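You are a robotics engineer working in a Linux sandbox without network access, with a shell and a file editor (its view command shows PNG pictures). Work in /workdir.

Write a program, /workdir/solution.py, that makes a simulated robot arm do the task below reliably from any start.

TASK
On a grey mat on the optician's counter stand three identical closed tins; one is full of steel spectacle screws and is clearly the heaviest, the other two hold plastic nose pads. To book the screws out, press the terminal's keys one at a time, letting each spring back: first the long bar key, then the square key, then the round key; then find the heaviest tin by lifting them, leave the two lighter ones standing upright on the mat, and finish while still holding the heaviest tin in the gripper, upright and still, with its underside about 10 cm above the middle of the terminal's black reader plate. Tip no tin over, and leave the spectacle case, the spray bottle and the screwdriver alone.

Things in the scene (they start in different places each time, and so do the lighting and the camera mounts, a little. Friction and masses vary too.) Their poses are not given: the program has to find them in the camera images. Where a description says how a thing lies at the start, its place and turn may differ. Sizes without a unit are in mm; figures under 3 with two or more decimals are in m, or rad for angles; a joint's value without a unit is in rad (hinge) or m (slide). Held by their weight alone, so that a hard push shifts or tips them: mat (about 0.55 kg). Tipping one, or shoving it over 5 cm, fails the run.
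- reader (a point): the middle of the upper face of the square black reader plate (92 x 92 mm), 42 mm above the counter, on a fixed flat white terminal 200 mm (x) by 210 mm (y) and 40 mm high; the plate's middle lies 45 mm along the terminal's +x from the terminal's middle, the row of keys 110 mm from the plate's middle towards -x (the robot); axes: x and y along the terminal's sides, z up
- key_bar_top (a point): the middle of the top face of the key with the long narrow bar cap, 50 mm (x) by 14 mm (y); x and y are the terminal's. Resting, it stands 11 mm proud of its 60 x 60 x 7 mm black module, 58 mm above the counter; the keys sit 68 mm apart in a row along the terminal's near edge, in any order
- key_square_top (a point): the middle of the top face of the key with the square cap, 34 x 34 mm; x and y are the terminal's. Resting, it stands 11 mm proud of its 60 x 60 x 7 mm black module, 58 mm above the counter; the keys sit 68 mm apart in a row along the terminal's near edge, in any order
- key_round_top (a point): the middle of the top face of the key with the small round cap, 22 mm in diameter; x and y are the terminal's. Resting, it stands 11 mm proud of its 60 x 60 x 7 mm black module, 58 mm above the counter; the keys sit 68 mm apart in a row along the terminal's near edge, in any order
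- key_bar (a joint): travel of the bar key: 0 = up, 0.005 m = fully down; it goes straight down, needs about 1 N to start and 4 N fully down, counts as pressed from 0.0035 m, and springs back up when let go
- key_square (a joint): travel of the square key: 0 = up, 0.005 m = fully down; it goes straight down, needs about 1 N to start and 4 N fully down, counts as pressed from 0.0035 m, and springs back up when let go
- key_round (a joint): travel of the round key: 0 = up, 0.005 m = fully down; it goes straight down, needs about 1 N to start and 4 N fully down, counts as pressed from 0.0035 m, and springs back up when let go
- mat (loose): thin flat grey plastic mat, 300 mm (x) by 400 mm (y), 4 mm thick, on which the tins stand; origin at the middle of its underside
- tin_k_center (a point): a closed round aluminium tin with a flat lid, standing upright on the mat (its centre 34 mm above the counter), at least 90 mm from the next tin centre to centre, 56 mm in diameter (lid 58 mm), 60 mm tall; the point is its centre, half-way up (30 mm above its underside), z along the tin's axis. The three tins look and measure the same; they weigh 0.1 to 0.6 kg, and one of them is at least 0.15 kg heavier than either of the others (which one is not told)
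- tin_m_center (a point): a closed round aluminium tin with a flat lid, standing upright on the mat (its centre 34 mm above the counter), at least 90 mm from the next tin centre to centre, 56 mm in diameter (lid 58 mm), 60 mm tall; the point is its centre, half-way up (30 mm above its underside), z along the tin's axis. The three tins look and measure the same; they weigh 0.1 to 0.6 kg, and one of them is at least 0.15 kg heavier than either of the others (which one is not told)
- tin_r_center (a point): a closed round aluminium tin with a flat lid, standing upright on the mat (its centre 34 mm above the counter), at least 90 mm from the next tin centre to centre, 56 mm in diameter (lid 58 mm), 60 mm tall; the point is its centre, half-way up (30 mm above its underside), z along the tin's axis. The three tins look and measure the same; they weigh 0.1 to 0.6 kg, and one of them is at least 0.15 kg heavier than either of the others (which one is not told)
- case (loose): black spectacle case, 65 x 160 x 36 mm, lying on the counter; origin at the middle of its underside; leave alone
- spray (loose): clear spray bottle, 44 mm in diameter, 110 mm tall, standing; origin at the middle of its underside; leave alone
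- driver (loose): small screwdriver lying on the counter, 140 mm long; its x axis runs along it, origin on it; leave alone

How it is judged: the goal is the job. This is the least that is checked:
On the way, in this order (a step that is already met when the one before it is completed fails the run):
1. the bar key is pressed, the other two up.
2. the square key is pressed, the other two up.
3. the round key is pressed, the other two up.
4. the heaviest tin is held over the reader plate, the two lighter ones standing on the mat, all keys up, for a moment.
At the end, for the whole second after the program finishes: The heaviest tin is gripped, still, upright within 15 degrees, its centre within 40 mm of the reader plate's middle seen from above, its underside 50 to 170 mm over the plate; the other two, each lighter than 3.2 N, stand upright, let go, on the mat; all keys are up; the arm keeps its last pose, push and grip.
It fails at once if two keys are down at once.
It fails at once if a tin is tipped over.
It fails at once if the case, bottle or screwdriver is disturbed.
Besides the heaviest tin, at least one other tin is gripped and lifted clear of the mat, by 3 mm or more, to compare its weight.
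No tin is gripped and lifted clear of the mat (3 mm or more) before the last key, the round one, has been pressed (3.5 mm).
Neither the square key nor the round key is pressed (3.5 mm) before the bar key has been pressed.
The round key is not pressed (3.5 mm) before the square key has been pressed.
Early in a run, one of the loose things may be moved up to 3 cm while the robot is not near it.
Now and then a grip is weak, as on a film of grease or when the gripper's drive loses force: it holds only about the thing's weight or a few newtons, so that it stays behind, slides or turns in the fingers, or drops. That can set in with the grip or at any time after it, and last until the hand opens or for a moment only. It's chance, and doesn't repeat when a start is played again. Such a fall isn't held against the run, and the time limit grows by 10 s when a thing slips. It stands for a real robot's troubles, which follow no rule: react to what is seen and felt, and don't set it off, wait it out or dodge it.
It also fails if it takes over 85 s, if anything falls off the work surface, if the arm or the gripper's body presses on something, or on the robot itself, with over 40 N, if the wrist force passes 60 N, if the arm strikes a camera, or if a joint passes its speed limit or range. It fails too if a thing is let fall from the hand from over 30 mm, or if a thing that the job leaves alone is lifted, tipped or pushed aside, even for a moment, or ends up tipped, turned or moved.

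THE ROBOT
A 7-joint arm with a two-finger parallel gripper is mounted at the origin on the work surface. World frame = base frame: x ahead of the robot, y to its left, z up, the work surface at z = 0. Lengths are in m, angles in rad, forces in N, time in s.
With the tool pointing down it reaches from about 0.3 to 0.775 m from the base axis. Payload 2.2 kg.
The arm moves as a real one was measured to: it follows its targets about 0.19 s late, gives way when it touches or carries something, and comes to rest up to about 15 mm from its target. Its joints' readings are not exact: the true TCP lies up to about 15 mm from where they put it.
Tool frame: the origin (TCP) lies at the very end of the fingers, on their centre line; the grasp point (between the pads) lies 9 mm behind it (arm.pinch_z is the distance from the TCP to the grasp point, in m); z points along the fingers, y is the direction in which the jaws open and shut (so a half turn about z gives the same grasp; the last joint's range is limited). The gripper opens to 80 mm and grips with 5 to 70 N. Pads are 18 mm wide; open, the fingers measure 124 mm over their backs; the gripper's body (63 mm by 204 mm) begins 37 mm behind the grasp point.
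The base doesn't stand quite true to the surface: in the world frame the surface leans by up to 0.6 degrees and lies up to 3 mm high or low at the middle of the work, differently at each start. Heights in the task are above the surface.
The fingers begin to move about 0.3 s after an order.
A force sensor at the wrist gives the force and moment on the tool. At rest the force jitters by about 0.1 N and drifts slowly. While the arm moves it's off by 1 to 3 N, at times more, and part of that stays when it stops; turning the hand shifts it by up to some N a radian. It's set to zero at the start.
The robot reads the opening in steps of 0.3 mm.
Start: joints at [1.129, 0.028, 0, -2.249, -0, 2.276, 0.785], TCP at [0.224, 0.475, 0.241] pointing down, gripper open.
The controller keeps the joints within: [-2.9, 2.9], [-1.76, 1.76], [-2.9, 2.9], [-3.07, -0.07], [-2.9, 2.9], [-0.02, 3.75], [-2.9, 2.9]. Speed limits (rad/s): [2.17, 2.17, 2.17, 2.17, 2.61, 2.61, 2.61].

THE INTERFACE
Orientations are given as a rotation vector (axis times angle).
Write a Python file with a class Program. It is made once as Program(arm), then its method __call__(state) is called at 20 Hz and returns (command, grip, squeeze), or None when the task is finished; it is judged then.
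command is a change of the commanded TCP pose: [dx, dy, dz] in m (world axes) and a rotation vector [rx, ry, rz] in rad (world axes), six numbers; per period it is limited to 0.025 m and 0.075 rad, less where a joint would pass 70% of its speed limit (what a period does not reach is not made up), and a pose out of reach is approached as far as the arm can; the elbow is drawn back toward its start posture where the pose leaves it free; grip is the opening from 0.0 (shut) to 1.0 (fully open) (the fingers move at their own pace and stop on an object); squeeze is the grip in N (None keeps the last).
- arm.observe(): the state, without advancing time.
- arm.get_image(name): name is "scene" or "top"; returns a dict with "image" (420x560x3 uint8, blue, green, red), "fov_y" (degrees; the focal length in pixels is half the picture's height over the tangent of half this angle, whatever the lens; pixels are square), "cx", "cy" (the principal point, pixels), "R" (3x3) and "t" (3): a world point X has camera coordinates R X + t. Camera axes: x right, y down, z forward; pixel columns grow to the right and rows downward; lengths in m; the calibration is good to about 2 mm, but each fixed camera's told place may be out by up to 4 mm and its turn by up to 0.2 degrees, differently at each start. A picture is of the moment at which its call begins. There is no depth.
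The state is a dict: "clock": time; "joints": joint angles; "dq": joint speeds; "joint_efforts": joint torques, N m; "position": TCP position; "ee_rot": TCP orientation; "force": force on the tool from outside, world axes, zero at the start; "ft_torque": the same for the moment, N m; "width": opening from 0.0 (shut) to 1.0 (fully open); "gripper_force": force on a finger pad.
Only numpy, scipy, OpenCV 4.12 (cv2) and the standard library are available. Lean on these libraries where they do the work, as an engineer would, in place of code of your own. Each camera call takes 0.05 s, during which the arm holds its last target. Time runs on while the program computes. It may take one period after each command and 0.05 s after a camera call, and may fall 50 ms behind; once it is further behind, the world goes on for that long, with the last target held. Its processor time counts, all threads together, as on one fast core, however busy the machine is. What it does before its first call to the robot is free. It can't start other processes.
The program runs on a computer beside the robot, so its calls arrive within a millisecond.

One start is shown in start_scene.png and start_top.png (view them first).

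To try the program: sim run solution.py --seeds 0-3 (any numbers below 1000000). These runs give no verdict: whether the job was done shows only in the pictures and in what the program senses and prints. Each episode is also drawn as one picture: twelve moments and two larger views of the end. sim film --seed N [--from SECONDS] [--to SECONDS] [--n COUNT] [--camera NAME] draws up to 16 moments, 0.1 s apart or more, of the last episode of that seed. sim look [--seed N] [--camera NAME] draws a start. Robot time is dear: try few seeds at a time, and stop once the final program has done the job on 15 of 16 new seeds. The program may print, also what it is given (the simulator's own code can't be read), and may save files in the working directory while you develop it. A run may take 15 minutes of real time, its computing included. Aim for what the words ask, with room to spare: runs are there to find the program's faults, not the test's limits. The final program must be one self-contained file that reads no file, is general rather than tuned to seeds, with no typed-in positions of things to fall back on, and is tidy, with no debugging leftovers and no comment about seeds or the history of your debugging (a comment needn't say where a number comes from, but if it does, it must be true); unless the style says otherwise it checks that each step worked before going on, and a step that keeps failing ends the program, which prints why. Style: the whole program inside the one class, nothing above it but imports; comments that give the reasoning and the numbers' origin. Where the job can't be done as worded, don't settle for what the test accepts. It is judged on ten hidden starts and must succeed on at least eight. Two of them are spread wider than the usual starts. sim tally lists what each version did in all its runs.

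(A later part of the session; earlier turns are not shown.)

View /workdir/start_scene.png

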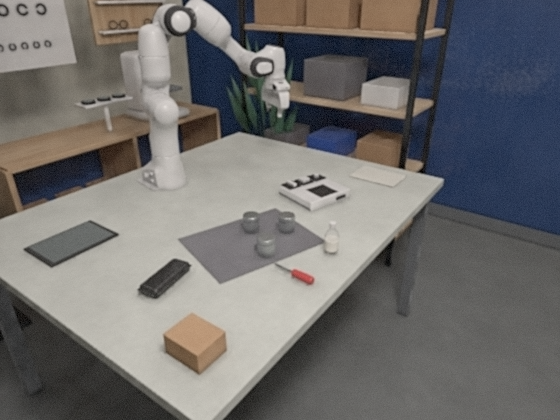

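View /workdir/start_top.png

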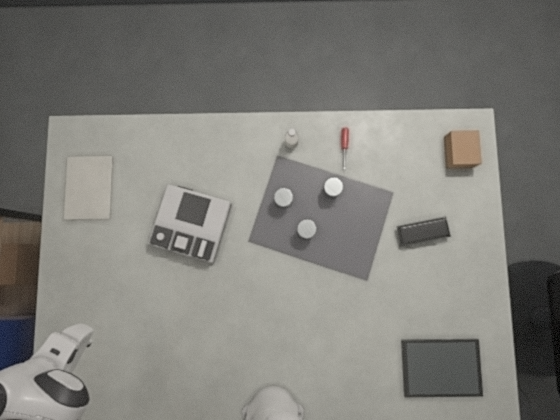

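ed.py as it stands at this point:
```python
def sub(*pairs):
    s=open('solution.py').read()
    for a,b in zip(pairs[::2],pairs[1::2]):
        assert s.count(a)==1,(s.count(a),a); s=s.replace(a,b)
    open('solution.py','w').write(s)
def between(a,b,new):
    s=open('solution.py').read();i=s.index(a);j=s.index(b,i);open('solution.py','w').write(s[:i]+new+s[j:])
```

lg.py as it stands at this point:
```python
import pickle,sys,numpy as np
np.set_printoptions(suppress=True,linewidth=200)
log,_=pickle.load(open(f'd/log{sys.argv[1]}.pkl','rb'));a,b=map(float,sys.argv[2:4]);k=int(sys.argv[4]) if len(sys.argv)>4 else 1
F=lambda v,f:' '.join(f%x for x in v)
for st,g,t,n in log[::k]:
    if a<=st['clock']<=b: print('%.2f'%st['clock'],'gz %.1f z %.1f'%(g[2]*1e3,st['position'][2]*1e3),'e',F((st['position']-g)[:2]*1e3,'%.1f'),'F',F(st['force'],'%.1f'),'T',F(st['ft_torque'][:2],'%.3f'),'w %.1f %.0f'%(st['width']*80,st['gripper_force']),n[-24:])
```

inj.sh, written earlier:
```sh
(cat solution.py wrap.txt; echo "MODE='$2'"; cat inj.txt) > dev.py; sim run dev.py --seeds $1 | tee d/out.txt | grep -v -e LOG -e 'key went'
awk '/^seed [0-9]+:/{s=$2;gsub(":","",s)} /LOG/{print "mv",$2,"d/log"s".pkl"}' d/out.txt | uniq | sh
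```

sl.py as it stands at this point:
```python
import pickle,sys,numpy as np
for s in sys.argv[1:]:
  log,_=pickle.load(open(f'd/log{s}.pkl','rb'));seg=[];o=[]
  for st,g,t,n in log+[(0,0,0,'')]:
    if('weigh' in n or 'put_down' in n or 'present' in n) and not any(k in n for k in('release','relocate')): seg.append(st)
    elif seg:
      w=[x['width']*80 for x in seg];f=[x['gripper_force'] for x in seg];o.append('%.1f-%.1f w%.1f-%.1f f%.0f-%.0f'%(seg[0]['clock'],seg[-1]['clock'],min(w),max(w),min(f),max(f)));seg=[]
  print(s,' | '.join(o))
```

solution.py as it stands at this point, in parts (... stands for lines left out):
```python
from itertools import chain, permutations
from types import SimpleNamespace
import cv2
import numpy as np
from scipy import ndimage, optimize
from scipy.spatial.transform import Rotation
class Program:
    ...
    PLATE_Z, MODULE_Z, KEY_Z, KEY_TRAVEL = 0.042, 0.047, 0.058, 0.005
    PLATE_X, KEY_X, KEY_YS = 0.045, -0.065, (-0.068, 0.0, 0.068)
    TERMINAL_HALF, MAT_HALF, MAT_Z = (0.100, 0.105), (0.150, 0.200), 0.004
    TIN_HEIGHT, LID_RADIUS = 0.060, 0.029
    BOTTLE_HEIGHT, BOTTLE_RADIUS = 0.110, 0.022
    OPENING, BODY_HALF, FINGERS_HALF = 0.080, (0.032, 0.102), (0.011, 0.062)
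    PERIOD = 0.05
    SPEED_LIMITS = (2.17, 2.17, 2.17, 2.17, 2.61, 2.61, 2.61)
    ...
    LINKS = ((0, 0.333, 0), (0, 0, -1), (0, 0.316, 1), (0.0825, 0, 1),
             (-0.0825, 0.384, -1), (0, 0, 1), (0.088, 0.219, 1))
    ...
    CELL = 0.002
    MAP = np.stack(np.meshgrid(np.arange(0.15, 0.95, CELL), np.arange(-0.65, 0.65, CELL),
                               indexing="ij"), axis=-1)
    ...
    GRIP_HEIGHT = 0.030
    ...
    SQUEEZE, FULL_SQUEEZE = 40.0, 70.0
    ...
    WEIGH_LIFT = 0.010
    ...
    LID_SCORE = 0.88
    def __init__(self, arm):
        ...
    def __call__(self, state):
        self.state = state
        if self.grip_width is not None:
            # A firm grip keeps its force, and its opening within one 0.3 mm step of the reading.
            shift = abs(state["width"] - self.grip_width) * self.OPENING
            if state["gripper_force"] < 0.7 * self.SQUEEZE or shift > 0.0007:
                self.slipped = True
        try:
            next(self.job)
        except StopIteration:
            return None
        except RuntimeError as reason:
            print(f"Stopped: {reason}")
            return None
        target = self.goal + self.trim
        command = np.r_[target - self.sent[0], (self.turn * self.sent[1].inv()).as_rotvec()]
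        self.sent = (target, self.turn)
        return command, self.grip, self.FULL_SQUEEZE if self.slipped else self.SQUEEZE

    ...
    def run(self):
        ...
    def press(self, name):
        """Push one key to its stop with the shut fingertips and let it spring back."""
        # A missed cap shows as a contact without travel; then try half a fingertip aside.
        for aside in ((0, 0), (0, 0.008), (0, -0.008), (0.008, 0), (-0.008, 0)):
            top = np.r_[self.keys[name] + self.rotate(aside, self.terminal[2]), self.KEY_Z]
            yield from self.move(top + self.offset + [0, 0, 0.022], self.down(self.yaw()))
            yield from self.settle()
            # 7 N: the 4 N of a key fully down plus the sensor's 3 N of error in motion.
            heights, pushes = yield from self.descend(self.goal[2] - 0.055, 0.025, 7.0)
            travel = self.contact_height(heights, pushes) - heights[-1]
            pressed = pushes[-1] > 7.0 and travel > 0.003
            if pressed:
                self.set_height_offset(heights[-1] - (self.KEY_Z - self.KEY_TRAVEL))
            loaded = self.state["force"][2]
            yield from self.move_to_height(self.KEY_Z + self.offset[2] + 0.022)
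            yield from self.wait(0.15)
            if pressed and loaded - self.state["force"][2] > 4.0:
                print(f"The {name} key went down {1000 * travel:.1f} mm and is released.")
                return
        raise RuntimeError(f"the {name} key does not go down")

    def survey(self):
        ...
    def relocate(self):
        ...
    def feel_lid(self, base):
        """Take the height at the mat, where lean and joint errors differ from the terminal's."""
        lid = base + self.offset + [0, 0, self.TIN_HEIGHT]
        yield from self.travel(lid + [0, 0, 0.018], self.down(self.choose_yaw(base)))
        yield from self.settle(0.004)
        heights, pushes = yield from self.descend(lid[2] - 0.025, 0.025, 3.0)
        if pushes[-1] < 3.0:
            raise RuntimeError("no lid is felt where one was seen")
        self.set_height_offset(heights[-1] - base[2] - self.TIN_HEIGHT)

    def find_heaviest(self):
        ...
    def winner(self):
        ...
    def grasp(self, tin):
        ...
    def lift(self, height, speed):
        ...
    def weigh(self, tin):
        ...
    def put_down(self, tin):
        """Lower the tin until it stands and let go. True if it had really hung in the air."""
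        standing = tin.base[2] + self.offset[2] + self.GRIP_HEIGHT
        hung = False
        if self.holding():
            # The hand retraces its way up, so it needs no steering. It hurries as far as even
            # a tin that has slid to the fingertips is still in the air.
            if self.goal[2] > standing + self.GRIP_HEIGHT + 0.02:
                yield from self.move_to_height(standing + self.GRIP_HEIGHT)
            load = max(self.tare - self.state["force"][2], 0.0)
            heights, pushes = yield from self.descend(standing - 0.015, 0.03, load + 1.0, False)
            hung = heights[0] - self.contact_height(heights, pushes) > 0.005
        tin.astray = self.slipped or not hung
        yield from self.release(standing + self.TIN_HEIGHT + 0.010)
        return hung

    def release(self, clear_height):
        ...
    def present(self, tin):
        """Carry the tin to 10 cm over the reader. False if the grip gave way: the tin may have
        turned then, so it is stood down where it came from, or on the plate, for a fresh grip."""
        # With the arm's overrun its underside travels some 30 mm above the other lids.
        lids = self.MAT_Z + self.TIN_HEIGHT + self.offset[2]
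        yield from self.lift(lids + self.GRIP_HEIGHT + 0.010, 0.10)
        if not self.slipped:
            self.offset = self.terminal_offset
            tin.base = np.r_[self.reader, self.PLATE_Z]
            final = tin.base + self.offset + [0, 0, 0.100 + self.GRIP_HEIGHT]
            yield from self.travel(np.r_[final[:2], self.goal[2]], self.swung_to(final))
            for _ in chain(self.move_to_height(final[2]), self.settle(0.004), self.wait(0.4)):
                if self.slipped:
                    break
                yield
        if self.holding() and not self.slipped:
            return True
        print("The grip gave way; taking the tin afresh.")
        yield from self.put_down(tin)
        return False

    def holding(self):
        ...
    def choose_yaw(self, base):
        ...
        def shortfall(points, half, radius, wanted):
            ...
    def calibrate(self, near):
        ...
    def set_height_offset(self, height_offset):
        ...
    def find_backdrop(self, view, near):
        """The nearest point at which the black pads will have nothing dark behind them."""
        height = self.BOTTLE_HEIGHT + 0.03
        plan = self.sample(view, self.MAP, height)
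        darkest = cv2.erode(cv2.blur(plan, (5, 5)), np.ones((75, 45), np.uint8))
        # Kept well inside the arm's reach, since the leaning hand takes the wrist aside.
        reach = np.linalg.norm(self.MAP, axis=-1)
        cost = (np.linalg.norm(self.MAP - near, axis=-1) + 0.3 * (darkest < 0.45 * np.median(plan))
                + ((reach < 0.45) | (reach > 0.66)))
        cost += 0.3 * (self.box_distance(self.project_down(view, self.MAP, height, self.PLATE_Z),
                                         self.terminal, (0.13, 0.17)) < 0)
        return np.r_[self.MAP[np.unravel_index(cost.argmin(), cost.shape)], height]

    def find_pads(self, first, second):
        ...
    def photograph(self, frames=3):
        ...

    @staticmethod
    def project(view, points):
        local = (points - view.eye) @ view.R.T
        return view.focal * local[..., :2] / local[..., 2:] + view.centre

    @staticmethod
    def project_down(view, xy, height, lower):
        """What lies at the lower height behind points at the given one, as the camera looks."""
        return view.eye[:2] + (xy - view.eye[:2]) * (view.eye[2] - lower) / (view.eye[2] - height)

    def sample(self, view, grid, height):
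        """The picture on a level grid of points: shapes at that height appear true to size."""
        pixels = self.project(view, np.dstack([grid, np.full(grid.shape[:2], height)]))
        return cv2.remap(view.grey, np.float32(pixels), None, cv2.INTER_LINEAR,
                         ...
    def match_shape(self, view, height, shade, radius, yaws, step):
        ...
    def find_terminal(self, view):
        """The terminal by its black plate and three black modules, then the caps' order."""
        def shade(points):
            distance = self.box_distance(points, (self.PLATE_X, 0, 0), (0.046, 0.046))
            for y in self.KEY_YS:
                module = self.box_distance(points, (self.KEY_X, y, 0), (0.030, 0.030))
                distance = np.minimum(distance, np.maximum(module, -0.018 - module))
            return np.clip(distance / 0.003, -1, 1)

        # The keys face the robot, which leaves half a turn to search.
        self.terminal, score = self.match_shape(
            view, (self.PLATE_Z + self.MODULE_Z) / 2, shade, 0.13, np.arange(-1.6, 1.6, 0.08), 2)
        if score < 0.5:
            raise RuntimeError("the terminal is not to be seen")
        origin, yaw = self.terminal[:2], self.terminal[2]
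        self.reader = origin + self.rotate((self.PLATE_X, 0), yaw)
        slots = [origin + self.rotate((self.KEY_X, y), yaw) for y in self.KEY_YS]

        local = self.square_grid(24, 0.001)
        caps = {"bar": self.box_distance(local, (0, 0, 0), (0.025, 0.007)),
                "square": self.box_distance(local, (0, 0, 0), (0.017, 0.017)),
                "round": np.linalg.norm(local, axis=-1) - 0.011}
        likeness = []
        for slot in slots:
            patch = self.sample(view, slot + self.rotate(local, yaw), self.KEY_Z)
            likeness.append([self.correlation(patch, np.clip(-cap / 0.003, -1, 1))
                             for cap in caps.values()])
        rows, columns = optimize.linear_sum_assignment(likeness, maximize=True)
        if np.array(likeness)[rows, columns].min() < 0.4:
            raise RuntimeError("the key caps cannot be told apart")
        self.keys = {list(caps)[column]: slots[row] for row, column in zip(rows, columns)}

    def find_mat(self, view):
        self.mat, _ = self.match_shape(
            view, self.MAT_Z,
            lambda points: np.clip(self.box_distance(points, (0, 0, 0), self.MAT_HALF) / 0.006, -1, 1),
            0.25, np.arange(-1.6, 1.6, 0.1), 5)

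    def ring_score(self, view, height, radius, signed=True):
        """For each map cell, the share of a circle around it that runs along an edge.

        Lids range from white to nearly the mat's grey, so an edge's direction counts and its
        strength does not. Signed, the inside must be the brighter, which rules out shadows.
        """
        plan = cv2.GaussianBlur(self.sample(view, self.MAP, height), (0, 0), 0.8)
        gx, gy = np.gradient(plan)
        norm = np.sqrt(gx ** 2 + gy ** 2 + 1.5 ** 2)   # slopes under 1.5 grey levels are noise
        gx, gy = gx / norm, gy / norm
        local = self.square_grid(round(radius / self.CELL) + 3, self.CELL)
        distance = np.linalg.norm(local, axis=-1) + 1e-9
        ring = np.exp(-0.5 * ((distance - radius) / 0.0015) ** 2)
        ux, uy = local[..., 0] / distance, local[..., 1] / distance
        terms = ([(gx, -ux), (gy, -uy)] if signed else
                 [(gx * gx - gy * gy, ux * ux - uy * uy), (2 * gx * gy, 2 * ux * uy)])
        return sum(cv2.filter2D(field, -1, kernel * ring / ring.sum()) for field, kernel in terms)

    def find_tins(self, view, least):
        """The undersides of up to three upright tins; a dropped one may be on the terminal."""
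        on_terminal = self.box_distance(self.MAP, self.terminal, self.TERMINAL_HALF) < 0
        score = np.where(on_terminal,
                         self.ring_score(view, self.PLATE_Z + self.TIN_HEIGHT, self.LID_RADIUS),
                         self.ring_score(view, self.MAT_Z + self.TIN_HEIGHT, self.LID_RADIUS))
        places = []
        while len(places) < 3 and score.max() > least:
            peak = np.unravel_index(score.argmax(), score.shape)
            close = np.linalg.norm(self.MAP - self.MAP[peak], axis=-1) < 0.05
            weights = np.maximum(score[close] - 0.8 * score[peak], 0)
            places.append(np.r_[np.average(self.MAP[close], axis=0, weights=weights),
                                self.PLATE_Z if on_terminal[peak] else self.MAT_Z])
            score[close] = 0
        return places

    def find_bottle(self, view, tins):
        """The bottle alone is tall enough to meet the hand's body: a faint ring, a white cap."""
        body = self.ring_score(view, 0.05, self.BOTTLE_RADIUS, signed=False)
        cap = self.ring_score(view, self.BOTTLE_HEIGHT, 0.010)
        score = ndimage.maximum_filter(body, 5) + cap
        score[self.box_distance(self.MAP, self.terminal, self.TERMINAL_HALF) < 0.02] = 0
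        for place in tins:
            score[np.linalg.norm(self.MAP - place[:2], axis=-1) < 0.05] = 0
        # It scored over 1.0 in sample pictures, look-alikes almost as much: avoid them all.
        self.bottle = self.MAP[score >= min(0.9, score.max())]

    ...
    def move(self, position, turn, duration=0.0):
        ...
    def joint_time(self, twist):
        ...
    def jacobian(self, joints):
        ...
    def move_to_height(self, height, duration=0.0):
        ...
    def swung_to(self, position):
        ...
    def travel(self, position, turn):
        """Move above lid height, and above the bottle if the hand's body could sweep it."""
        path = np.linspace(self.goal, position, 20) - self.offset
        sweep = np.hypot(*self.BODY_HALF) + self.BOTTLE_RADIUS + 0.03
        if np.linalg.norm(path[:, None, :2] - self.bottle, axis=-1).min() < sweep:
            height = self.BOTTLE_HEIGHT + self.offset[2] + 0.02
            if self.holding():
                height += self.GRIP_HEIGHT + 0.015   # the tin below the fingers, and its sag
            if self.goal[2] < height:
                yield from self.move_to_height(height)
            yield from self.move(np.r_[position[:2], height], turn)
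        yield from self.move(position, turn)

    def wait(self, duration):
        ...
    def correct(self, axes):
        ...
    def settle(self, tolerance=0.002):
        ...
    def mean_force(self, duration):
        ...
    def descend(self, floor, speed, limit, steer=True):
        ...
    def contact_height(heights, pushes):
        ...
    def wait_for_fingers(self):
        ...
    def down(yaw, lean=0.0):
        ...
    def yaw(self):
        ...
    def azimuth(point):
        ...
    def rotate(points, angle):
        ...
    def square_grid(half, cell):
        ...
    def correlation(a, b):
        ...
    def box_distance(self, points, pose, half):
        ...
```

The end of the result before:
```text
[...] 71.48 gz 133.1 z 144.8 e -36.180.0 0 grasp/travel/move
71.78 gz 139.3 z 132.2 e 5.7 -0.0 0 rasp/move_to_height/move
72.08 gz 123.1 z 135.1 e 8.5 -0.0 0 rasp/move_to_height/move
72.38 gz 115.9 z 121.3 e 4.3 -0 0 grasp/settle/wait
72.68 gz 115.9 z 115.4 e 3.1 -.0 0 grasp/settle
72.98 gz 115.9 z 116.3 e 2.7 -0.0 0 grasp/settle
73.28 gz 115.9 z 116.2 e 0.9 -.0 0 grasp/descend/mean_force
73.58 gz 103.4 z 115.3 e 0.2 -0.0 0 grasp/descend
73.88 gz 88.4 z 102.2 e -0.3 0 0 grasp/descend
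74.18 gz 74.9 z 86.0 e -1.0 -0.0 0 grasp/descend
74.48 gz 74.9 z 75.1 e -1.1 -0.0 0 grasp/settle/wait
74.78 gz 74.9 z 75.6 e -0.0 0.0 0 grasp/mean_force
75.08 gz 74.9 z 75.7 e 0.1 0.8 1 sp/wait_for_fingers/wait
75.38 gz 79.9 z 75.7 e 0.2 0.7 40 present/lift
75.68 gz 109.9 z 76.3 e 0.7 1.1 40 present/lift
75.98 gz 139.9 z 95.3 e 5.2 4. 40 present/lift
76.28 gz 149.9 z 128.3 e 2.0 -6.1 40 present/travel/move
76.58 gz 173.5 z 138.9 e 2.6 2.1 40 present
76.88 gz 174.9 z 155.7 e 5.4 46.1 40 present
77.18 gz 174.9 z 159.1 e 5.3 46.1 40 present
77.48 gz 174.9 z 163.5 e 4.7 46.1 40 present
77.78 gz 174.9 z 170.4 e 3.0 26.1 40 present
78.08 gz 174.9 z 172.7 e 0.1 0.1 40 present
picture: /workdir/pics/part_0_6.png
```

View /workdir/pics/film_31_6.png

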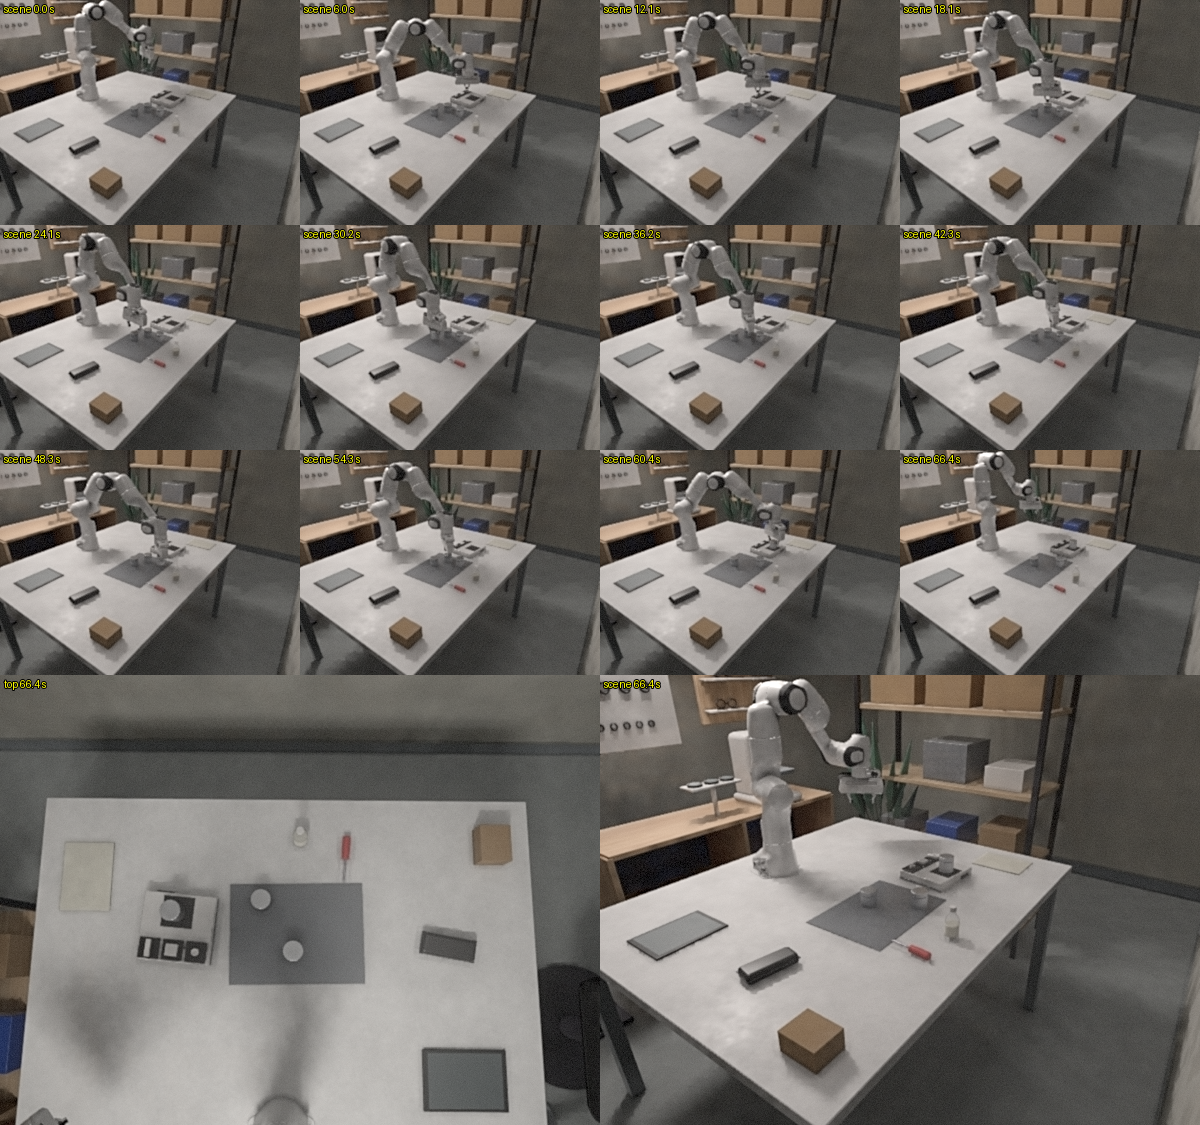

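```bash
cd /workdir; python3 - <<'E'
import pickle,collections
T=collections.Counter()
for s in(5,7,3,1):
    log,_=pickle.load(open(f'd/log{s}.pkl','rb'))
    for a,b in zip(log,log[1:]):
        n=a[3].replace('find_heaviest/','').split('/');T['/'.join(n[:2])]+=(b[0]['clock']-a[0]['clock'])/4
for k,v in T.items(): print(k,round(v,1))
E
(cat solution.py; cat <<'E'
import pickle
_B=Program
class Program(_B):
    def run(s):
        s.find_terminal(s.photograph()); P=yield from s.survey(); s.grip=0.
        s.tins=[SimpleNamespace(base=p,weight=None,astray=False) for p in P]; t=max(s.tins,key=lambda t:t.base[1])
        s.offset[2]=.004
        yield from s.calibrate(t.base[:2]); s.mat_offset=s.terminal_offset=s.offset
        yield from s.grasp(t); yield from s.present(t); 
        if s.holding(): yield from s.put_down(t)
        a=np.r_[s.rotate((.48,0),s.azimuth(s.goal)+.7),.2]; yield from s.move(a,s.swung_to(a)); yield from s.wait(.2)
        pickle.dump((s.photograph(),s.terminal,s.mat,s.reader),open('d/pl_%d.pkl'%(s.terminal[0]*1e6),'wb'))
E
) > plate.py; sim run plate.py --seeds 2,6,11,13 | grep -v -e peaks -e drawn; ls d/pl_*
```

```text
calibrate/move 3.8
calibrate/wait 1.0
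calibrate/wait_for_fingers 2.9
press/move 2.2
press/settle 3.3
press/descend 5.1
press/move_to_height 1.3
press/wait 0.5
feel_lid/travel 2.9
feel_lid/settle 0.6
feel_lid/descend 1.3
calibrate/move_to_height 0.6
grasp/travel 5.3
grasp/move_to_height 2.2
grasp/settle 3.9
grasp/descend 4.0
grasp/mean_force 1.2
grasp/wait_for_fingers 2.2
weigh 2.4
weigh/wait 1.5
weigh/mean_force 1.5
put_down/descend 4.0
put_down/release 4.6
present 3.9
present/wait 0.1
present/mean_force 0.2
seed 2: ran (22.33 s, 0.53 s of it while the program computed)
seed 6: ran (20.54 s, 0.44 s of it while the program computed)
seed 11: ran (20.82 s, 0.47 s of it while the program computed)
seed 13: ran (20.22 s, 0.42 s of it while the program computed)
4 run
d/pl_421178.pkl
d/pl_543348.pkl
d/pl_614502.pkl
d/pl_616242.pkl
```

```bash
cd /workdir; cat > tp.py <<'E'
import pickle,glob,cv2,numpy as np
from solution import Program as P
p=P.__new__(P);L=[]
for f in sorted(glob.glob('d/pl_*')):
    v,p.terminal,p.mat,r=pickle.load(open(f,'rb'))
    on=p.box_distance(p.MAP,p.terminal,p.TERMINAL_HALF)<0
    a=p.ring_score(v,.102,.029);b=p.ring_score(v,.102,.029,False)
    for n,s in(('sg',a),('un',b)):
        s=np.where(on,s,0);k=np.unravel_index(s.argmax(),s.shape);print(n,round(s[k],2),((p.MAP[k]-r)*1e3).round(),'other',s[np.linalg.norm(p.MAP-p.MAP[k],axis=-1)>.05].max().round(2),end=' | ')
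    a=p.ring_score(v,.064,.029);s=p.ring_score(v,.064,.029,False);s[on]=0;o=[]
    for _ in range(5):
        k=np.unravel_index(s.argmax(),s.shape);o.append((round(float(s[k]),2),round(float(a[k]),2)));s[np.linalg.norm(p.MAP-p.MAP[k],axis=-1)<.05]=0
    print(o,len(p.find_tins(v,p.LID_SCORE)))
    L.append(p.sample(v,r+p.square_grid(180,.0007),.102))
cv2.imwrite('d/v.png',np.hstack(L).astype('uint8'))
E
python3 tp.py
```

View /workdir/d/v.png

```text
sg 0.87 [-14. -19.] other 0.66 | un 0.71 [-14. -19.] other 0.69 | [(0.96, 0.99), (0.95, 0.98), (0.51, -0.34), (0.44, -0.68), (0.43, -0.35)] 2
sg 0.96 [-12.  -9.] other 0.71 | un 0.92 [-14.  -7.] other 0.67 | [(0.98, 0.99), (0.97, 0.99), (0.44, -0.28), (0.43, -0.41), (0.42, -0.1)] 3
sg 0.99 [-13.  -5.] other 0.66 | un 0.98 [-13.  -5.] other 0.63 | [(0.97, 0.99), (0.96, 0.99), (0.5, -0.32), (0.48, -0.37), (0.42, -0.68)] 3
sg 0.98 [-13.  -4.] other 0.64 | un 0.94 [-13.  -4.] other 0.64 | [(0.92, 0.96), (0.89, 0.96), (0.43, -0.23), (0.42, -0.74), (0.42, -0.43)] 3
```

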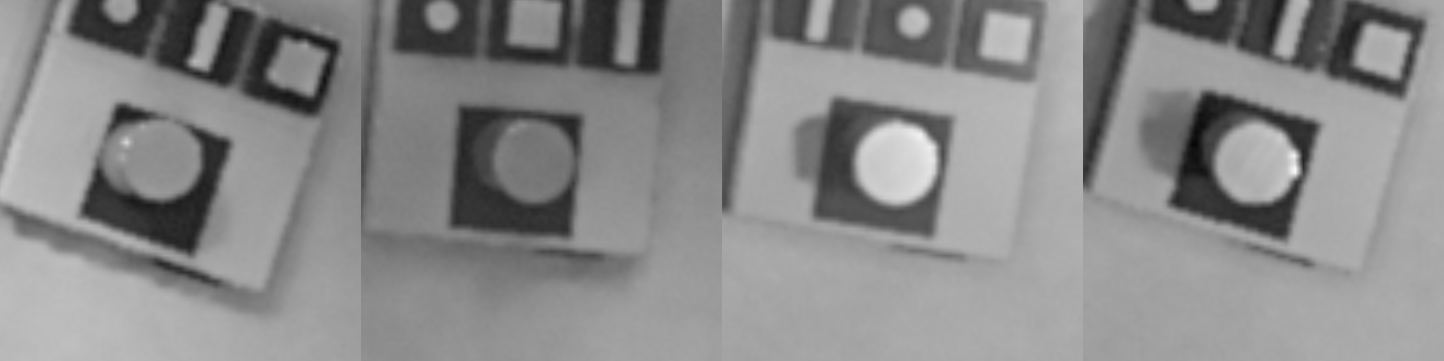

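```bash
cd /workdir; python3 - <<'E'
from ed import *
sub('shift > 0.0007','shift > 0.0004',
'''        score = np.where(on_terminal,
                         self.ring_score(view, self.PLATE_Z + self.TIN_HEIGHT, self.LID_RADIUS),
                         self.ring_score(view, self.MAT_Z + self.TIN_HEIGHT, self.LID_RADIUS))
''','''        high, low = (np.maximum(*self.ring_scores(view, floor + self.TIN_HEIGHT, self.LID_RADIUS))
                     for floor in (self.PLATE_Z, self.MAT_Z))
        # Around the plate, part of a lid's rim may vanish against the white housing.
        by_plate = np.linalg.norm(self.MAP - self.reader, axis=-1) < 0.06
        score = np.where(on_terminal, high + 0.15 * by_plate, low)
''',
'def ring_score(self, view, height, radius, signed=True):','def ring_scores(self, view, height, radius):',
'''        strength does not. Signed, the inside must be the brighter, which rules out shadows.
''','''        strength does not. The first score wants the inside brighter, the second takes either.
''',
'''        terms = ([(gx, -ux), (gy, -uy)] if signed else
                 [(gx * gx - gy * gy, ux * ux - uy * uy), (2 * gx * gy, 2 * ux * uy)])
        return sum(cv2.filter2D(field, -1, kernel * ring / ring.sum()) for field, kernel in terms)
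''','''        # The cosine of the angle between slope and radius, and that of twice the angle.
        single = [(gx, -ux), (gy, -uy)]
        double = [(gx * gx - gy * gy, ux * ux - uy * uy), (2 * gx * gy, 2 * ux * uy)]
        return [sum(cv2.filter2D(field, -1, kernel * ring / ring.sum()) for field, kernel in terms)
                for terms in (single, double)]
''',
'body = self.ring_score(view, 0.05, self.BOTTLE_RADIUS, signed=False)','_, body = self.ring_scores(view, 0.05, self.BOTTLE_RADIUS)',
'cap = self.ring_score(view,','cap, _ = self.ring_scores(view,',
'''        slots = [origin''','''        # A tin stood here, a little towards the camera, has the black plate behind its lid.
        self.rest = np.r_[self.along_sight(view, self.reader, self.PLATE_Z,
                                           self.PLATE_Z + 0.7 * self.TIN_HEIGHT), self.PLATE_Z]
        slots = [origin''',
'self.project_down(view,','self.along_sight(view,',
'''    def project_down(view, xy, height, lower):
        """What lies at the lower height behind points at the given one, as the camera looks."""
''','''    def along_sight(view, xy, height, other):
        """Where the lines of sight through points at one height cross another height."""
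''','view.eye[2] - lower','view.eye[2] - other',
'''            tin.base = np.r_[self.reader, self.PLATE_Z]
            final = tin.base + self.offset + [0, 0, 0.100 + self.GRIP_HEIGHT]
''','''            tin.base = self.rest
            final = np.r_[self.reader, self.PLATE_Z + 0.100 + self.GRIP_HEIGHT] + self.offset
''',
'''            # The hand retraces its way up, so it needs no steering. It hurries as far as even
            # a tin that has slid to the fingertips is still in the air.
            if self.goal[2] > standing + self.GRIP_HEIGHT + 0.02:
                yield from self.move_to_height(standing + self.GRIP_HEIGHT)
''','''            # Hurry as far as a tin that has slid to the fingertips, and sags 12 mm, is in the air.
            near = np.r_[tin.base[:2] + self.offset[:2], standing + self.GRIP_HEIGHT + 0.012]
            if self.goal[2] > near[2]:
                yield from self.move(near, self.turn)
            # No steering: going down, friction undoes the drift that it caused going up.
''',
'''        yield from self.travel(lid + [0, 0, 0.018], self''','''        yield from self.move_to_height(max(self.goal[2], lid[2] + 0.035))
        yield from self.travel(lid + [0, 0, 0.022], self''',
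'''self.down(self.yaw()))
            yield from self.settle()''','''self.down(self.yaw()))
            yield from self.settle(0.003)''',
'"""Move above lid height, and above the bottle if the hand\'s body could sweep it."""','"""Move, by way of a height above the bottle if the hand\'s body could sweep it."""')
E
cat > inj.txt <<'E'
_B2=Program
class Program(_B2):
    n=0;m=0
    def __call__(s,st):
        o=super().__call__(st)
        if o is None: return o
        if s.log[-1][3]=='present/travel/move' or s.n: s.n+=1
        if s.n and s.grip==1: s.n=999
        if 'weigh' in s.log[-1][3] or s.m: s.m+=1
        if MODE=='weak' and 12<s.n<200: return o[0],o[1],5
        if MODE=='fall' and 10<s.m<22: return o[0],.8,5
        return o
E
sh inj.sh 6 weak; python3 sl.py 6; sh inj.sh 5 fall; python3 sl.py 5
```

```text
seed 6: ran (95.43 s, 2.73 s of it while the program computed)
  peaks (forces smoothed over 0.04 s; joint_speed as a share of its limit): {'wrist_N': 10.78, 'joint_speed': 0.52}
  printed:
       15.0 ['feel_lid', 'move_to_height'] off [10.2  0.   7.6]
    A tin weighs 1.60 N.
    A tin weighs 5.40 N.
    The tin slipped, so its weight does not count.
    A tin weighs 1.99 N.
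       66.8 ['present', 'lift'] off [ 7.1 -6.3  7.1]
    The grip gave way; taking the tin afresh.
       78.1 ['present', 'lift'] off [ 7.1 -6.3  7.1]
    The grip gave way; taking the tin afresh.
       91.2 ['present', 'lift'] off [10.2  0.   7.6]
    Done: the heaviest tin is held over the reader.
seed 6 drawn, picture: /workdir/pics/film_36_6.png
1 run
6 28.6-31.7 w56.3-56.3 f40-40 | 37.3-40.8 w56.1-56.1 f40-40 | 46.7-47.1 w56.6-56.6 f22-22 | 56.4-59.3 w56.1-56.1 f40-40 | 66.8-69.6 w56.3-56.8 f40-70 | 78.1-82.2 w56.1-57.3 f5-40 | 91.2-94.1 w56.1-56.1 f40-40
seed 5: ran (77.43 s, 1.52 s of it while the program computed)
  peaks (forces smoothed over 0.04 s; joint_speed as a share of its limit): {'wrist_N': 11.03, 'joint_speed': 0.54}
  printed:
       15.0 ['feel_lid', 'move_to_height'] off [ 7.  -2.9  5.1]
    The tin slipped, so its weight does not count.
    A tin weighs 4.73 N.
    A tin weighs 1.80 N.
    A tin weighs 1.80 N.
       71.6 ['present', 'lift'] off [ 6.8 -6.5  2.2]
    Done: the heaviest tin is held over the reader.
seed 5 drawn, picture: /workdir/pics/film_37_5.png
1 run
5 30.6-32.0 w56.3-64.1 f0-40 | 41.0-44.3 w56.3-56.3 f40-40 | 51.9-54.9 w55.8-55.8 f40-40 | 62.8-65.9 w56.1-56.1 f40-40 | 71.6-76.1 w56.1-56.1 f40-40
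```

```bash
cd /workdir; python3 lg.py 6 66.7 69.8; python3 lg.py 6 27.7 30.6 2;python3 lg.py 6 46.5 48 2
```

```text
66.71 gz 41.1 z 42.3 e 0.4 0.6 F -0.7 -0.5 0.6 T -0.027 0.157 w 56.3 40 grasp/wait_for_fingers
66.76 gz 46.1 z 42.3 e 0.4 0.6 F -0.8 -0.4 0.5 T -0.034 0.165 w 56.3 40 present/lift
66.81 gz 51.1 z 42.3 e 0.4 0.6 F -0.7 -0.4 0.3 T -0.026 0.167 w 56.3 40 present/lift
66.86 gz 56.1 z 42.3 e 0.4 0.6 F -0.7 -0.6 0.5 T -0.036 0.178 w 56.3 40 present/lift
66.91 gz 61.1 z 42.3 e 0.5 0.6 F -1.2 -0.6 -0.3 T -0.025 0.270 w 56.3 40 present/lift
66.96 gz 66.1 z 42.4 e 0.6 0.6 F -0.5 -0.1 -3.3 T 0.004 0.125 w 56.3 40 present/lift
67.01 gz 71.1 z 42.5 e 0.7 0.6 F -0.1 -0.1 -5.5 T -0.054 0.000 w 56.3 40 present/lift
67.06 gz 76.1 z 42.7 e 0.9 0.7 F -0.2 -0.1 -6.0 T -0.047 0.034 w 56.3 40 present/lift
67.11 gz 81.1 z 43.6 e 1.5 0.7 F -0.4 -0.0 -6.2 T -0.055 0.034 w 56.3 40 present/lift
67.16 gz 86.1 z 45.4 e 2.4 0.8 F 0.0 -0.1 -5.9 T -0.063 -0.008 w 56.3 40 present/lift
67.21 gz 91.1 z 48.1 e 3.3 1.0 F 0.1 -0.3 -6.2 T -0.063 -0.014 w 56.3 40 present/lift
67.26 gz 96.1 z 51.7 e 4.1 1.1 F 0.0 -0.1 -6.1 T -0.051 0.002 w 56.3 40 present/lift
67.31 gz 101.1 z 56.2 e 4.8 1.2 F -0.1 -0.1 -5.8 T -0.057 0.016 w 56.3 40 present/lift
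67.36 gz 106.1 z 61.2 e 5.5 1.4 F 0.1 0.0 -5.6 T -0.049 -0.004 w 56.3 40 present/lift
67.41 gz 111.1 z 66.7 e 6.2 1.5 F 0.1 0.1 -5.3 T -0.051 0.021 w 56.3 40 present/lift
67.46 gz 116.1 z 72.3 e 6.8 1.6 F 0.4 0.1 -5.8 T -0.057 0.014 w 56.3 40 present/lift
67.51 gz 121.1 z 78.1 e 7.3 1.8 F 0.0 0.7 -5.6 T -0.047 0.007 w 56.3 40 present/lift
67.56 gz 126.1 z 83.7 e 7.8 1.9 F 0.2 0.5 -5.8 T -0.052 0.011 w 56.3 40 present/lift
67.61 gz 131.1 z 89.3 e 8.1 2.0 F -0.2 0.3 -6.1 T -0.054 0.005 w 56.3 40 present/lift
67.66 gz 136.1 z 94.6 e 8.4 2.1 F 0.7 0.1 -6.3 T -0.057 0.003 w 56.3 40 present/lift
67.71 gz 141.1 z 99.9 e 8.5 2.2 F 1.0 0.4 -5.6 T -0.091 -0.016 w 56.3 40 present/lift
67.76 gz 146.1 z 105.0 e 8.7 2.3 F 0.2 0.3 -4.8 T -0.045 0.015 w 56.3 40 present/lift
67.81 gz 151.1 z 110.1 e 8.8 2.3 F 0.5 0.4 -7.0 T -0.086 -0.088 w 56.6 40 present/lift
67.86 gz 149.5 z 114.9 e 8.6 2.4 F -0.3 0.2 -5.1 T -0.055 0.031 w 56.8 40 present/put_down/move
67.91 gz 145.2 z 119.7 e 8.5 2.4 F -0.0 0.3 -4.4 T -0.071 0.013 w 56.3 70 present/put_down/move
67.96 gz 138.7 z 124.4 e 8.4 2.5 F -0.2 -0.0 -4.5 T -0.054 0.045 w 56.3 70 present/put_down/move
68.01 gz 130.6 z 128.6 e 8.5 2.5 F -0.1 -0.1 -3.7 T -0.072 0.040 w 56.3 70 present/put_down/move
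68.06 gz 121.7 z 131.5 e 8.9 2.6 F 0.4 0.4 -3.8 T -0.059 0.033 w 56.3 70 present/put_down/move
68.11 gz 112.5 z 132.3 e 9.1 2.6 F 0.9 0.4 -3.3 T -0.054 -0.142 w 56.3 70 present/put_down/move
68.16 gz 103.5 z 130.9 e 8.1 2.5 F 0.6 0.4 -3.9 T -0.052 -0.108 w 56.3 70 present/put_down/move
68.21 gz 95.5 z 127.6 e 6.0 2.2 F 0.3 -0.4 -3.8 T -0.050 0.022 w 56.3 70 present/put_down/move
68.26 gz 89.0 z 122.5 e 4.0 2.0 F -0.0 -0.4 -4.2 T -0.054 0.027 w 56.3 70 present/put_down/move
68.31 gz 84.7 z 115.8 e 2.4 1.7 F -0.2 0.3 -4.4 T -0.069 0.014 w 56.3 70 present/put_down/move
68.36 gz 83.1 z 107.8 e 1.2 1.5 F -0.5 0.5 -4.3 T -0.066 -0.007 w 56.3 70 present/put_down/move
68.41 gz 83.1 z 99.2 e 0.1 1.3 F -0.1 0.1 -4.8 T -0.073 -0.014 w 56.3 70 _down/descend/mean_force
68.46 gz 83.1 z 90.7 e -0.8 1.1 F -0.1 0.1 -5.8 T -0.054 -0.076 w 56.3 70 _down/descend/mean_force
68.51 gz 83.1 z 83.0 e -1.7 0.9 F 0.3 0.6 -7.2 T -0.063 -0.064 w 56.3 70 _down/descend/mean_force
68.56 gz 81.6 z 76.8 e -2.8 0.7 F -0.1 0.2 -7.8 T -0.057 -0.034 w 56.3 70 present/put_down/descend
68.61 gz 80.1 z 72.4 e -3.7 0.6 F -0.1 0.2 -7.3 T -0.068 -0.027 w 56.3 70 present/put_down/descend
68.66 gz 78.6 z 69.9 e -4.3 0.5 F -0.1 -0.1 -6.8 T -0.065 -0.017 w 56.3 70 present/put_down/descend
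68.71 gz 77.1 z 68.7 e -4.5 0.4 F -0.3 0.2 -6.1 T -0.055 -0.029 w 56.3 70 present/put_down/descend
68.76 gz 75.6 z 68.5 e -4.4 0.4 F -0.3 -0.0 -5.6 T -0.064 -0.051 w 56.3 70 present/put_down/descend
68.81 gz 74.1 z 68.6 e -4.1 0.5 F -0.3 0.3 -5.2 T -0.056 -0.065 w 56.3 70 present/put_down/descend
68.86 gz 72.6 z 68.7 e -3.8 0.5 F -0.1 0.3 -5.4 T -0.059 -0.072 w 56.3 70 present/put_down/descend
68.91 gz 71.1 z 68.6 e -3.6 0.5 F -0.1 0.1 -5.2 T -0.050 -0.059 w 56.3 70 present/put_down/descend
68.96 gz 69.6 z 68.3 e -3.5 0.5 F 0.0 0.2 -5.1 T -0.049 -0.058 w 56.3 70 present/put_down/descend
69.01 gz 68.1 z 67.5 e -3.4 0.5 F -0.3 0.1 -5.2 T -0.050 -0.064 w 56.3 70 present/put_down/descend
69.06 gz 66.6 z 66.5 e -3.5 0.5 F 0.1 0.2 -5.2 T -0.060 -0.062 w 56.3 70 present/put_down/descend
69.11 gz 65.1 z 65.2 e -3.6 0.5 F -0.0 0.0 -5.1 T -0.050 -0.050 w 56.3 70 present/put_down/descend
69.16 gz 63.6 z 63.6 e -3.7 0.4 F 0.2 -0.0 -5.8 T -0.049 -0.050 w 56.3 70 present/put_down/descend
69.21 gz 62.1 z 62.0 e -3.9 0.4 F 0.1 0.4 -5.2 T -0.050 -0.048 w 56.3 70 present/put_down/descend
69.26 gz 60.6 z 60.3 e -4.1 0.3 F 0.3 -0.3 -5.5 T -0.051 -0.047 w 56.3 70 present/put_down/descend
69.31 gz 59.1 z 58.6 e -4.3 0.3 F 0.0 0.1 -5.3 T -0.063 -0.042 w 56.3 70 present/put_down/descend
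69.36 gz 57.6 z 57.0 e -4.4 0.3 F 0.3 -0.2 -5.3 T -0.049 -0.047 w 56.3 70 present/put_down/descend
69.41 gz 56.1 z 55.4 e -4.4 0.3 F -0.1 -0.0 -5.6 T -0.059 -0.050 w 56.3 70 present/put_down/descend
69.46 gz 54.6 z 53.8 e -4.4 0.2 F 0.2 -0.0 -5.3 T -0.052 -0.048 w 56.3 70 present/put_down/descend
69.51 gz 53.1 z 52.3 e -4.4 0.2 F 0.2 0.4 -5.2 T -0.042 -0.044 w 56.3 70 present/put_down/descend
69.56 gz 51.6 z 50.8 e -4.4 0.2 F -0.3 0.0 -5.4 T -0.049 -0.057 w 56.3 70 present/put_down/descend
69.61 gz 50.1 z 49.4 e -4.3 0.2 F -0.1 0.2 -5.3 T -0.048 -0.042 w 56.3 70 present/put_down/descend
69.66 gz 50.1 z 48.0 e -4.3 0.2 F -6.7 -0.5 11.7 T -0.250 1.110 w 56.3 70 se/wait_for_fingers/wait
69.71 gz 50.1 z 48.1 e -3.6 0.3 F 0.2 0.5 -4.4 T -0.032 -0.106 w 56.8 40 se/wait_for_fingers/wait
69.76 gz 50.1 z 48.0 e -3.1 0.3 F -0.8 0.1 -1.5 T -0.070 0.074 w 56.8 40 se/wait_for_fingers/wait
27.76 gz 41.1 z 42.4 e -1.8 0.2 F -0.3 0.1 -0.1 T -0.022 0.017 w 80.0 0 eaviest/grasp/mean_force
27.86 gz 41.1 z 42.5 e -1.1 0.2 F -0.7 0.3 -0.2 T -0.018 0.015 w 80.0 0 eaviest/grasp/mean_force
27.96 gz 41.1 z 42.5 e -0.6 0.2 F -0.6 -0.1 0.3 T -0.016 0.022 w 80.0 0 eaviest/grasp/mean_force
28.06 gz 41.1 z 42.3 e -0.4 0.2 F -0.5 0.1 0.2 T -0.024 0.023 w 80.0 0 sp/wait_for_fingers/wait
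28.16 gz 41.1 z 42.1 e -0.3 0.2 F -0.6 -0.0 0.2 T -0.025 0.024 w 73.9 0 sp/wait_for_fingers/wait
28.26 gz 41.1 z 42.0 e -0.3 0.2 F -0.5 0.2 0.0 T -0.023 0.028 w 64.4 0 sp/wait_for_fingers/wait
28.36 gz 41.1 z 42.0 e -0.2 0.3 F -0.4 0.1 0.7 T -0.028 0.066 w 56.3 40 sp/wait_for_fingers/wait
28.46 gz 41.1 z 42.0 e -0.2 0.3 F -0.8 0.2 0.7 T -0.020 0.104 w 56.3 40 t/grasp/wait_for_fingers
28.56 gz 41.1 z 42.0 e -0.2 0.3 F -0.7 0.2 1.0 T -0.022 0.092 w 56.3 40 t/grasp/wait_for_fingers
28.66 gz 45.1 z 42.0 e -0.2 0.3 F -0.8 0.2 0.6 T -0.026 0.105 w 56.3 40 find_heaviest/weigh/lift
28.76 gz 49.1 z 42.0 e -0.1 0.3 F -0.7 0.0 -0.2 T -0.025 0.110 w 56.3 40 find_heaviest/weigh/lift
28.86 gz 53.1 z 42.1 e -0.0 0.3 F -0.4 0.0 -1.6 T -0.043 0.029 w 56.3 40 find_heaviest/weigh/lift
28.96 gz 57.1 z 42.3 e 0.5 0.3 F -0.7 0.4 -2.2 T -0.031 0.041 w 56.3 40 find_heaviest/weigh/lift
29.06 gz 61.1 z 43.1 e 1.7 0.3 F -0.2 0.2 -2.1 T -0.038 0.031 w 56.3 40 find_heaviest/weigh/lift
29.16 gz 65.1 z 45.0 e 3.1 0.3 F -0.8 0.3 -2.3 T -0.029 0.075 w 56.3 40 find_heaviest/weigh/lift
29.26 gz 69.1 z 48.1 e 4.8 0.3 F -0.5 0.0 -1.7 T -0.035 0.023 w 56.3 40 find_heaviest/weigh/lift
29.36 gz 73.1 z 51.8 e 6.1 0.3 F -0.2 0.8 -1.9 T -0.017 0.047 w 56.3 40 find_heaviest/weigh/lift
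29.46 gz 73.1 z 55.9 e 6.9 0.3 F -0.2 0.3 -1.4 T -0.030 0.060 w 56.3 40 find_heaviest/weigh
29.56 gz 73.1 z 59.9 e 7.7 0.3 F -0.2 0.4 -1.4 T -0.027 0.052 w 56.3 40 find_heaviest/weigh
29.66 gz 73.1 z 62.6 e 8.3 0.3 F -0.1 0.2 -1.5 T -0.030 0.054 w 56.3 40 find_heaviest/weigh
29.76 gz 73.1 z 63.6 e 8.6 0.3 F 0.0 -0.2 -1.5 T -0.047 0.051 w 56.3 40 find_heaviest/weigh
29.86 gz 73.1 z 63.6 e 8.5 0.3 F -0.4 0.0 -1.6 T -0.037 0.051 w 56.3 40 find_heaviest/weigh
29.96 gz 73.1 z 63.6 e 8.5 0.3 F -0.3 0.1 -1.4 T -0.037 0.063 w 56.3 40 find_heaviest/weigh
30.06 gz 73.1 z 63.6 e 8.5 0.4 F -0.2 0.1 -1.6 T -0.040 0.051 w 56.3 40 find_heaviest/weigh
30.16 gz 73.1 z 63.6 e 8.5 0.4 F -0.3 0.0 -1.5 T -0.030 0.056 w 56.3 40 find_heaviest/weigh
30.26 gz 73.1 z 63.6 e 8.5 0.4 F -0.5 0.1 -1.3 T -0.045 0.059 w 56.3 40 find_heaviest/weigh
30.36 gz 73.1 z 63.6 e 8.5 0.4 F -0.4 0.1 -1.3 T -0.044 0.061 w 56.3 40 find_heaviest/weigh
30.46 gz 73.1 z 63.6 e 8.5 0.4 F -0.2 0.1 -1.5 T -0.046 0.052 w 56.3 40 _down/descend/mean_force
30.56 gz 71.6 z 63.6 e 8.5 0.4 F -0.4 -0.1 -1.5 T -0.034 0.057 w 56.3 40 eaviest/put_down/descend
46.59 gz 41.1 z 42.1 e 0.8 -0.3 F -0.0 0.2 -0.1 T -0.002 0.030 w 56.3 40 t/grasp/wait_for_fingers
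46.69 gz 41.1 z 42.1 e 0.8 -0.3 F 0.0 0.2 -0.3 T -0.054 -0.062 w 56.6 23 t/grasp/wait_for_fingers
46.79 gz 43.1 z 42.1 e 0.8 -0.3 F 0.2 -0.1 -0.3 T -0.066 -0.083 w 56.6 22 _down/descend/mean_force
46.89 gz 43.1 z 42.1 e 0.9 -0.3 F 0.1 -0.1 -0.6 T -0.046 -0.020 w 56.6 22 _down/descend/mean_force
46.99 gz 40.1 z 42.1 e 0.9 -0.3 F -0.1 -0.0 -0.5 T -0.055 -0.031 w 56.6 22 eaviest/put_down/descend
47.09 gz 37.1 z 42.1 e 0.9 -0.3 F -0.1 0.1 -0.2 T -0.039 -0.002 w 56.6 22 eaviest/put_down/descend
47.19 gz 35.6 z 41.9 e 0.8 -0.3 F -0.4 -0.0 1.1 T 0.032 0.045 w 56.6 22 se/wait_for_fingers/wait
47.29 gz 35.6 z 41.4 e 0.8 -0.2 F -0.3 0.1 1.2 T 0.030 0.041 w 56.6 22 se/wait_for_fingers/wait
47.39 gz 35.6 z 40.5 e 0.8 -0.2 F -0.4 0.4 1.3 T -0.017 0.002 w 56.3 22 se/wait_for_fingers/wait
47.49 gz 35.6 z 39.9 e 1.0 -0.3 F 1.0 -0.2 -2.5 T -0.116 -0.213 w 55.6 24 se/wait_for_fingers/wait
47.59 gz 35.6 z 38.2 e 0.4 -0.4 F 0.1 -0.2 0.1 T -0.024 -0.004 w 61.9 0 release/wait_for_fingers
47.69 gz 35.6 z 37.0 e 0.1 -0.5 F 0.2 -0.2 -0.1 T -0.032 -0.004 w 71.2 0 release/wait_for_fingers
47.79 gz 35.6 z 36.6 e 0.1 -0.5 F 0.2 -0.2 0.2 T -0.027 0.006 w 78.7 0 release/wait_for_fingers
47.89 gz 35.6 z 36.7 e 0.3 -0.5 F 0.3 -0.1 0.2 T -0.031 -0.009 w 80.0 0 release/wait_for_fingers
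47.99 gz 37.1 z 36.8 e 0.6 -0.4 F 0.2 -0.2 0.2 T -0.037 -0.009 w 80.0 0 st/put_down/release/move
```

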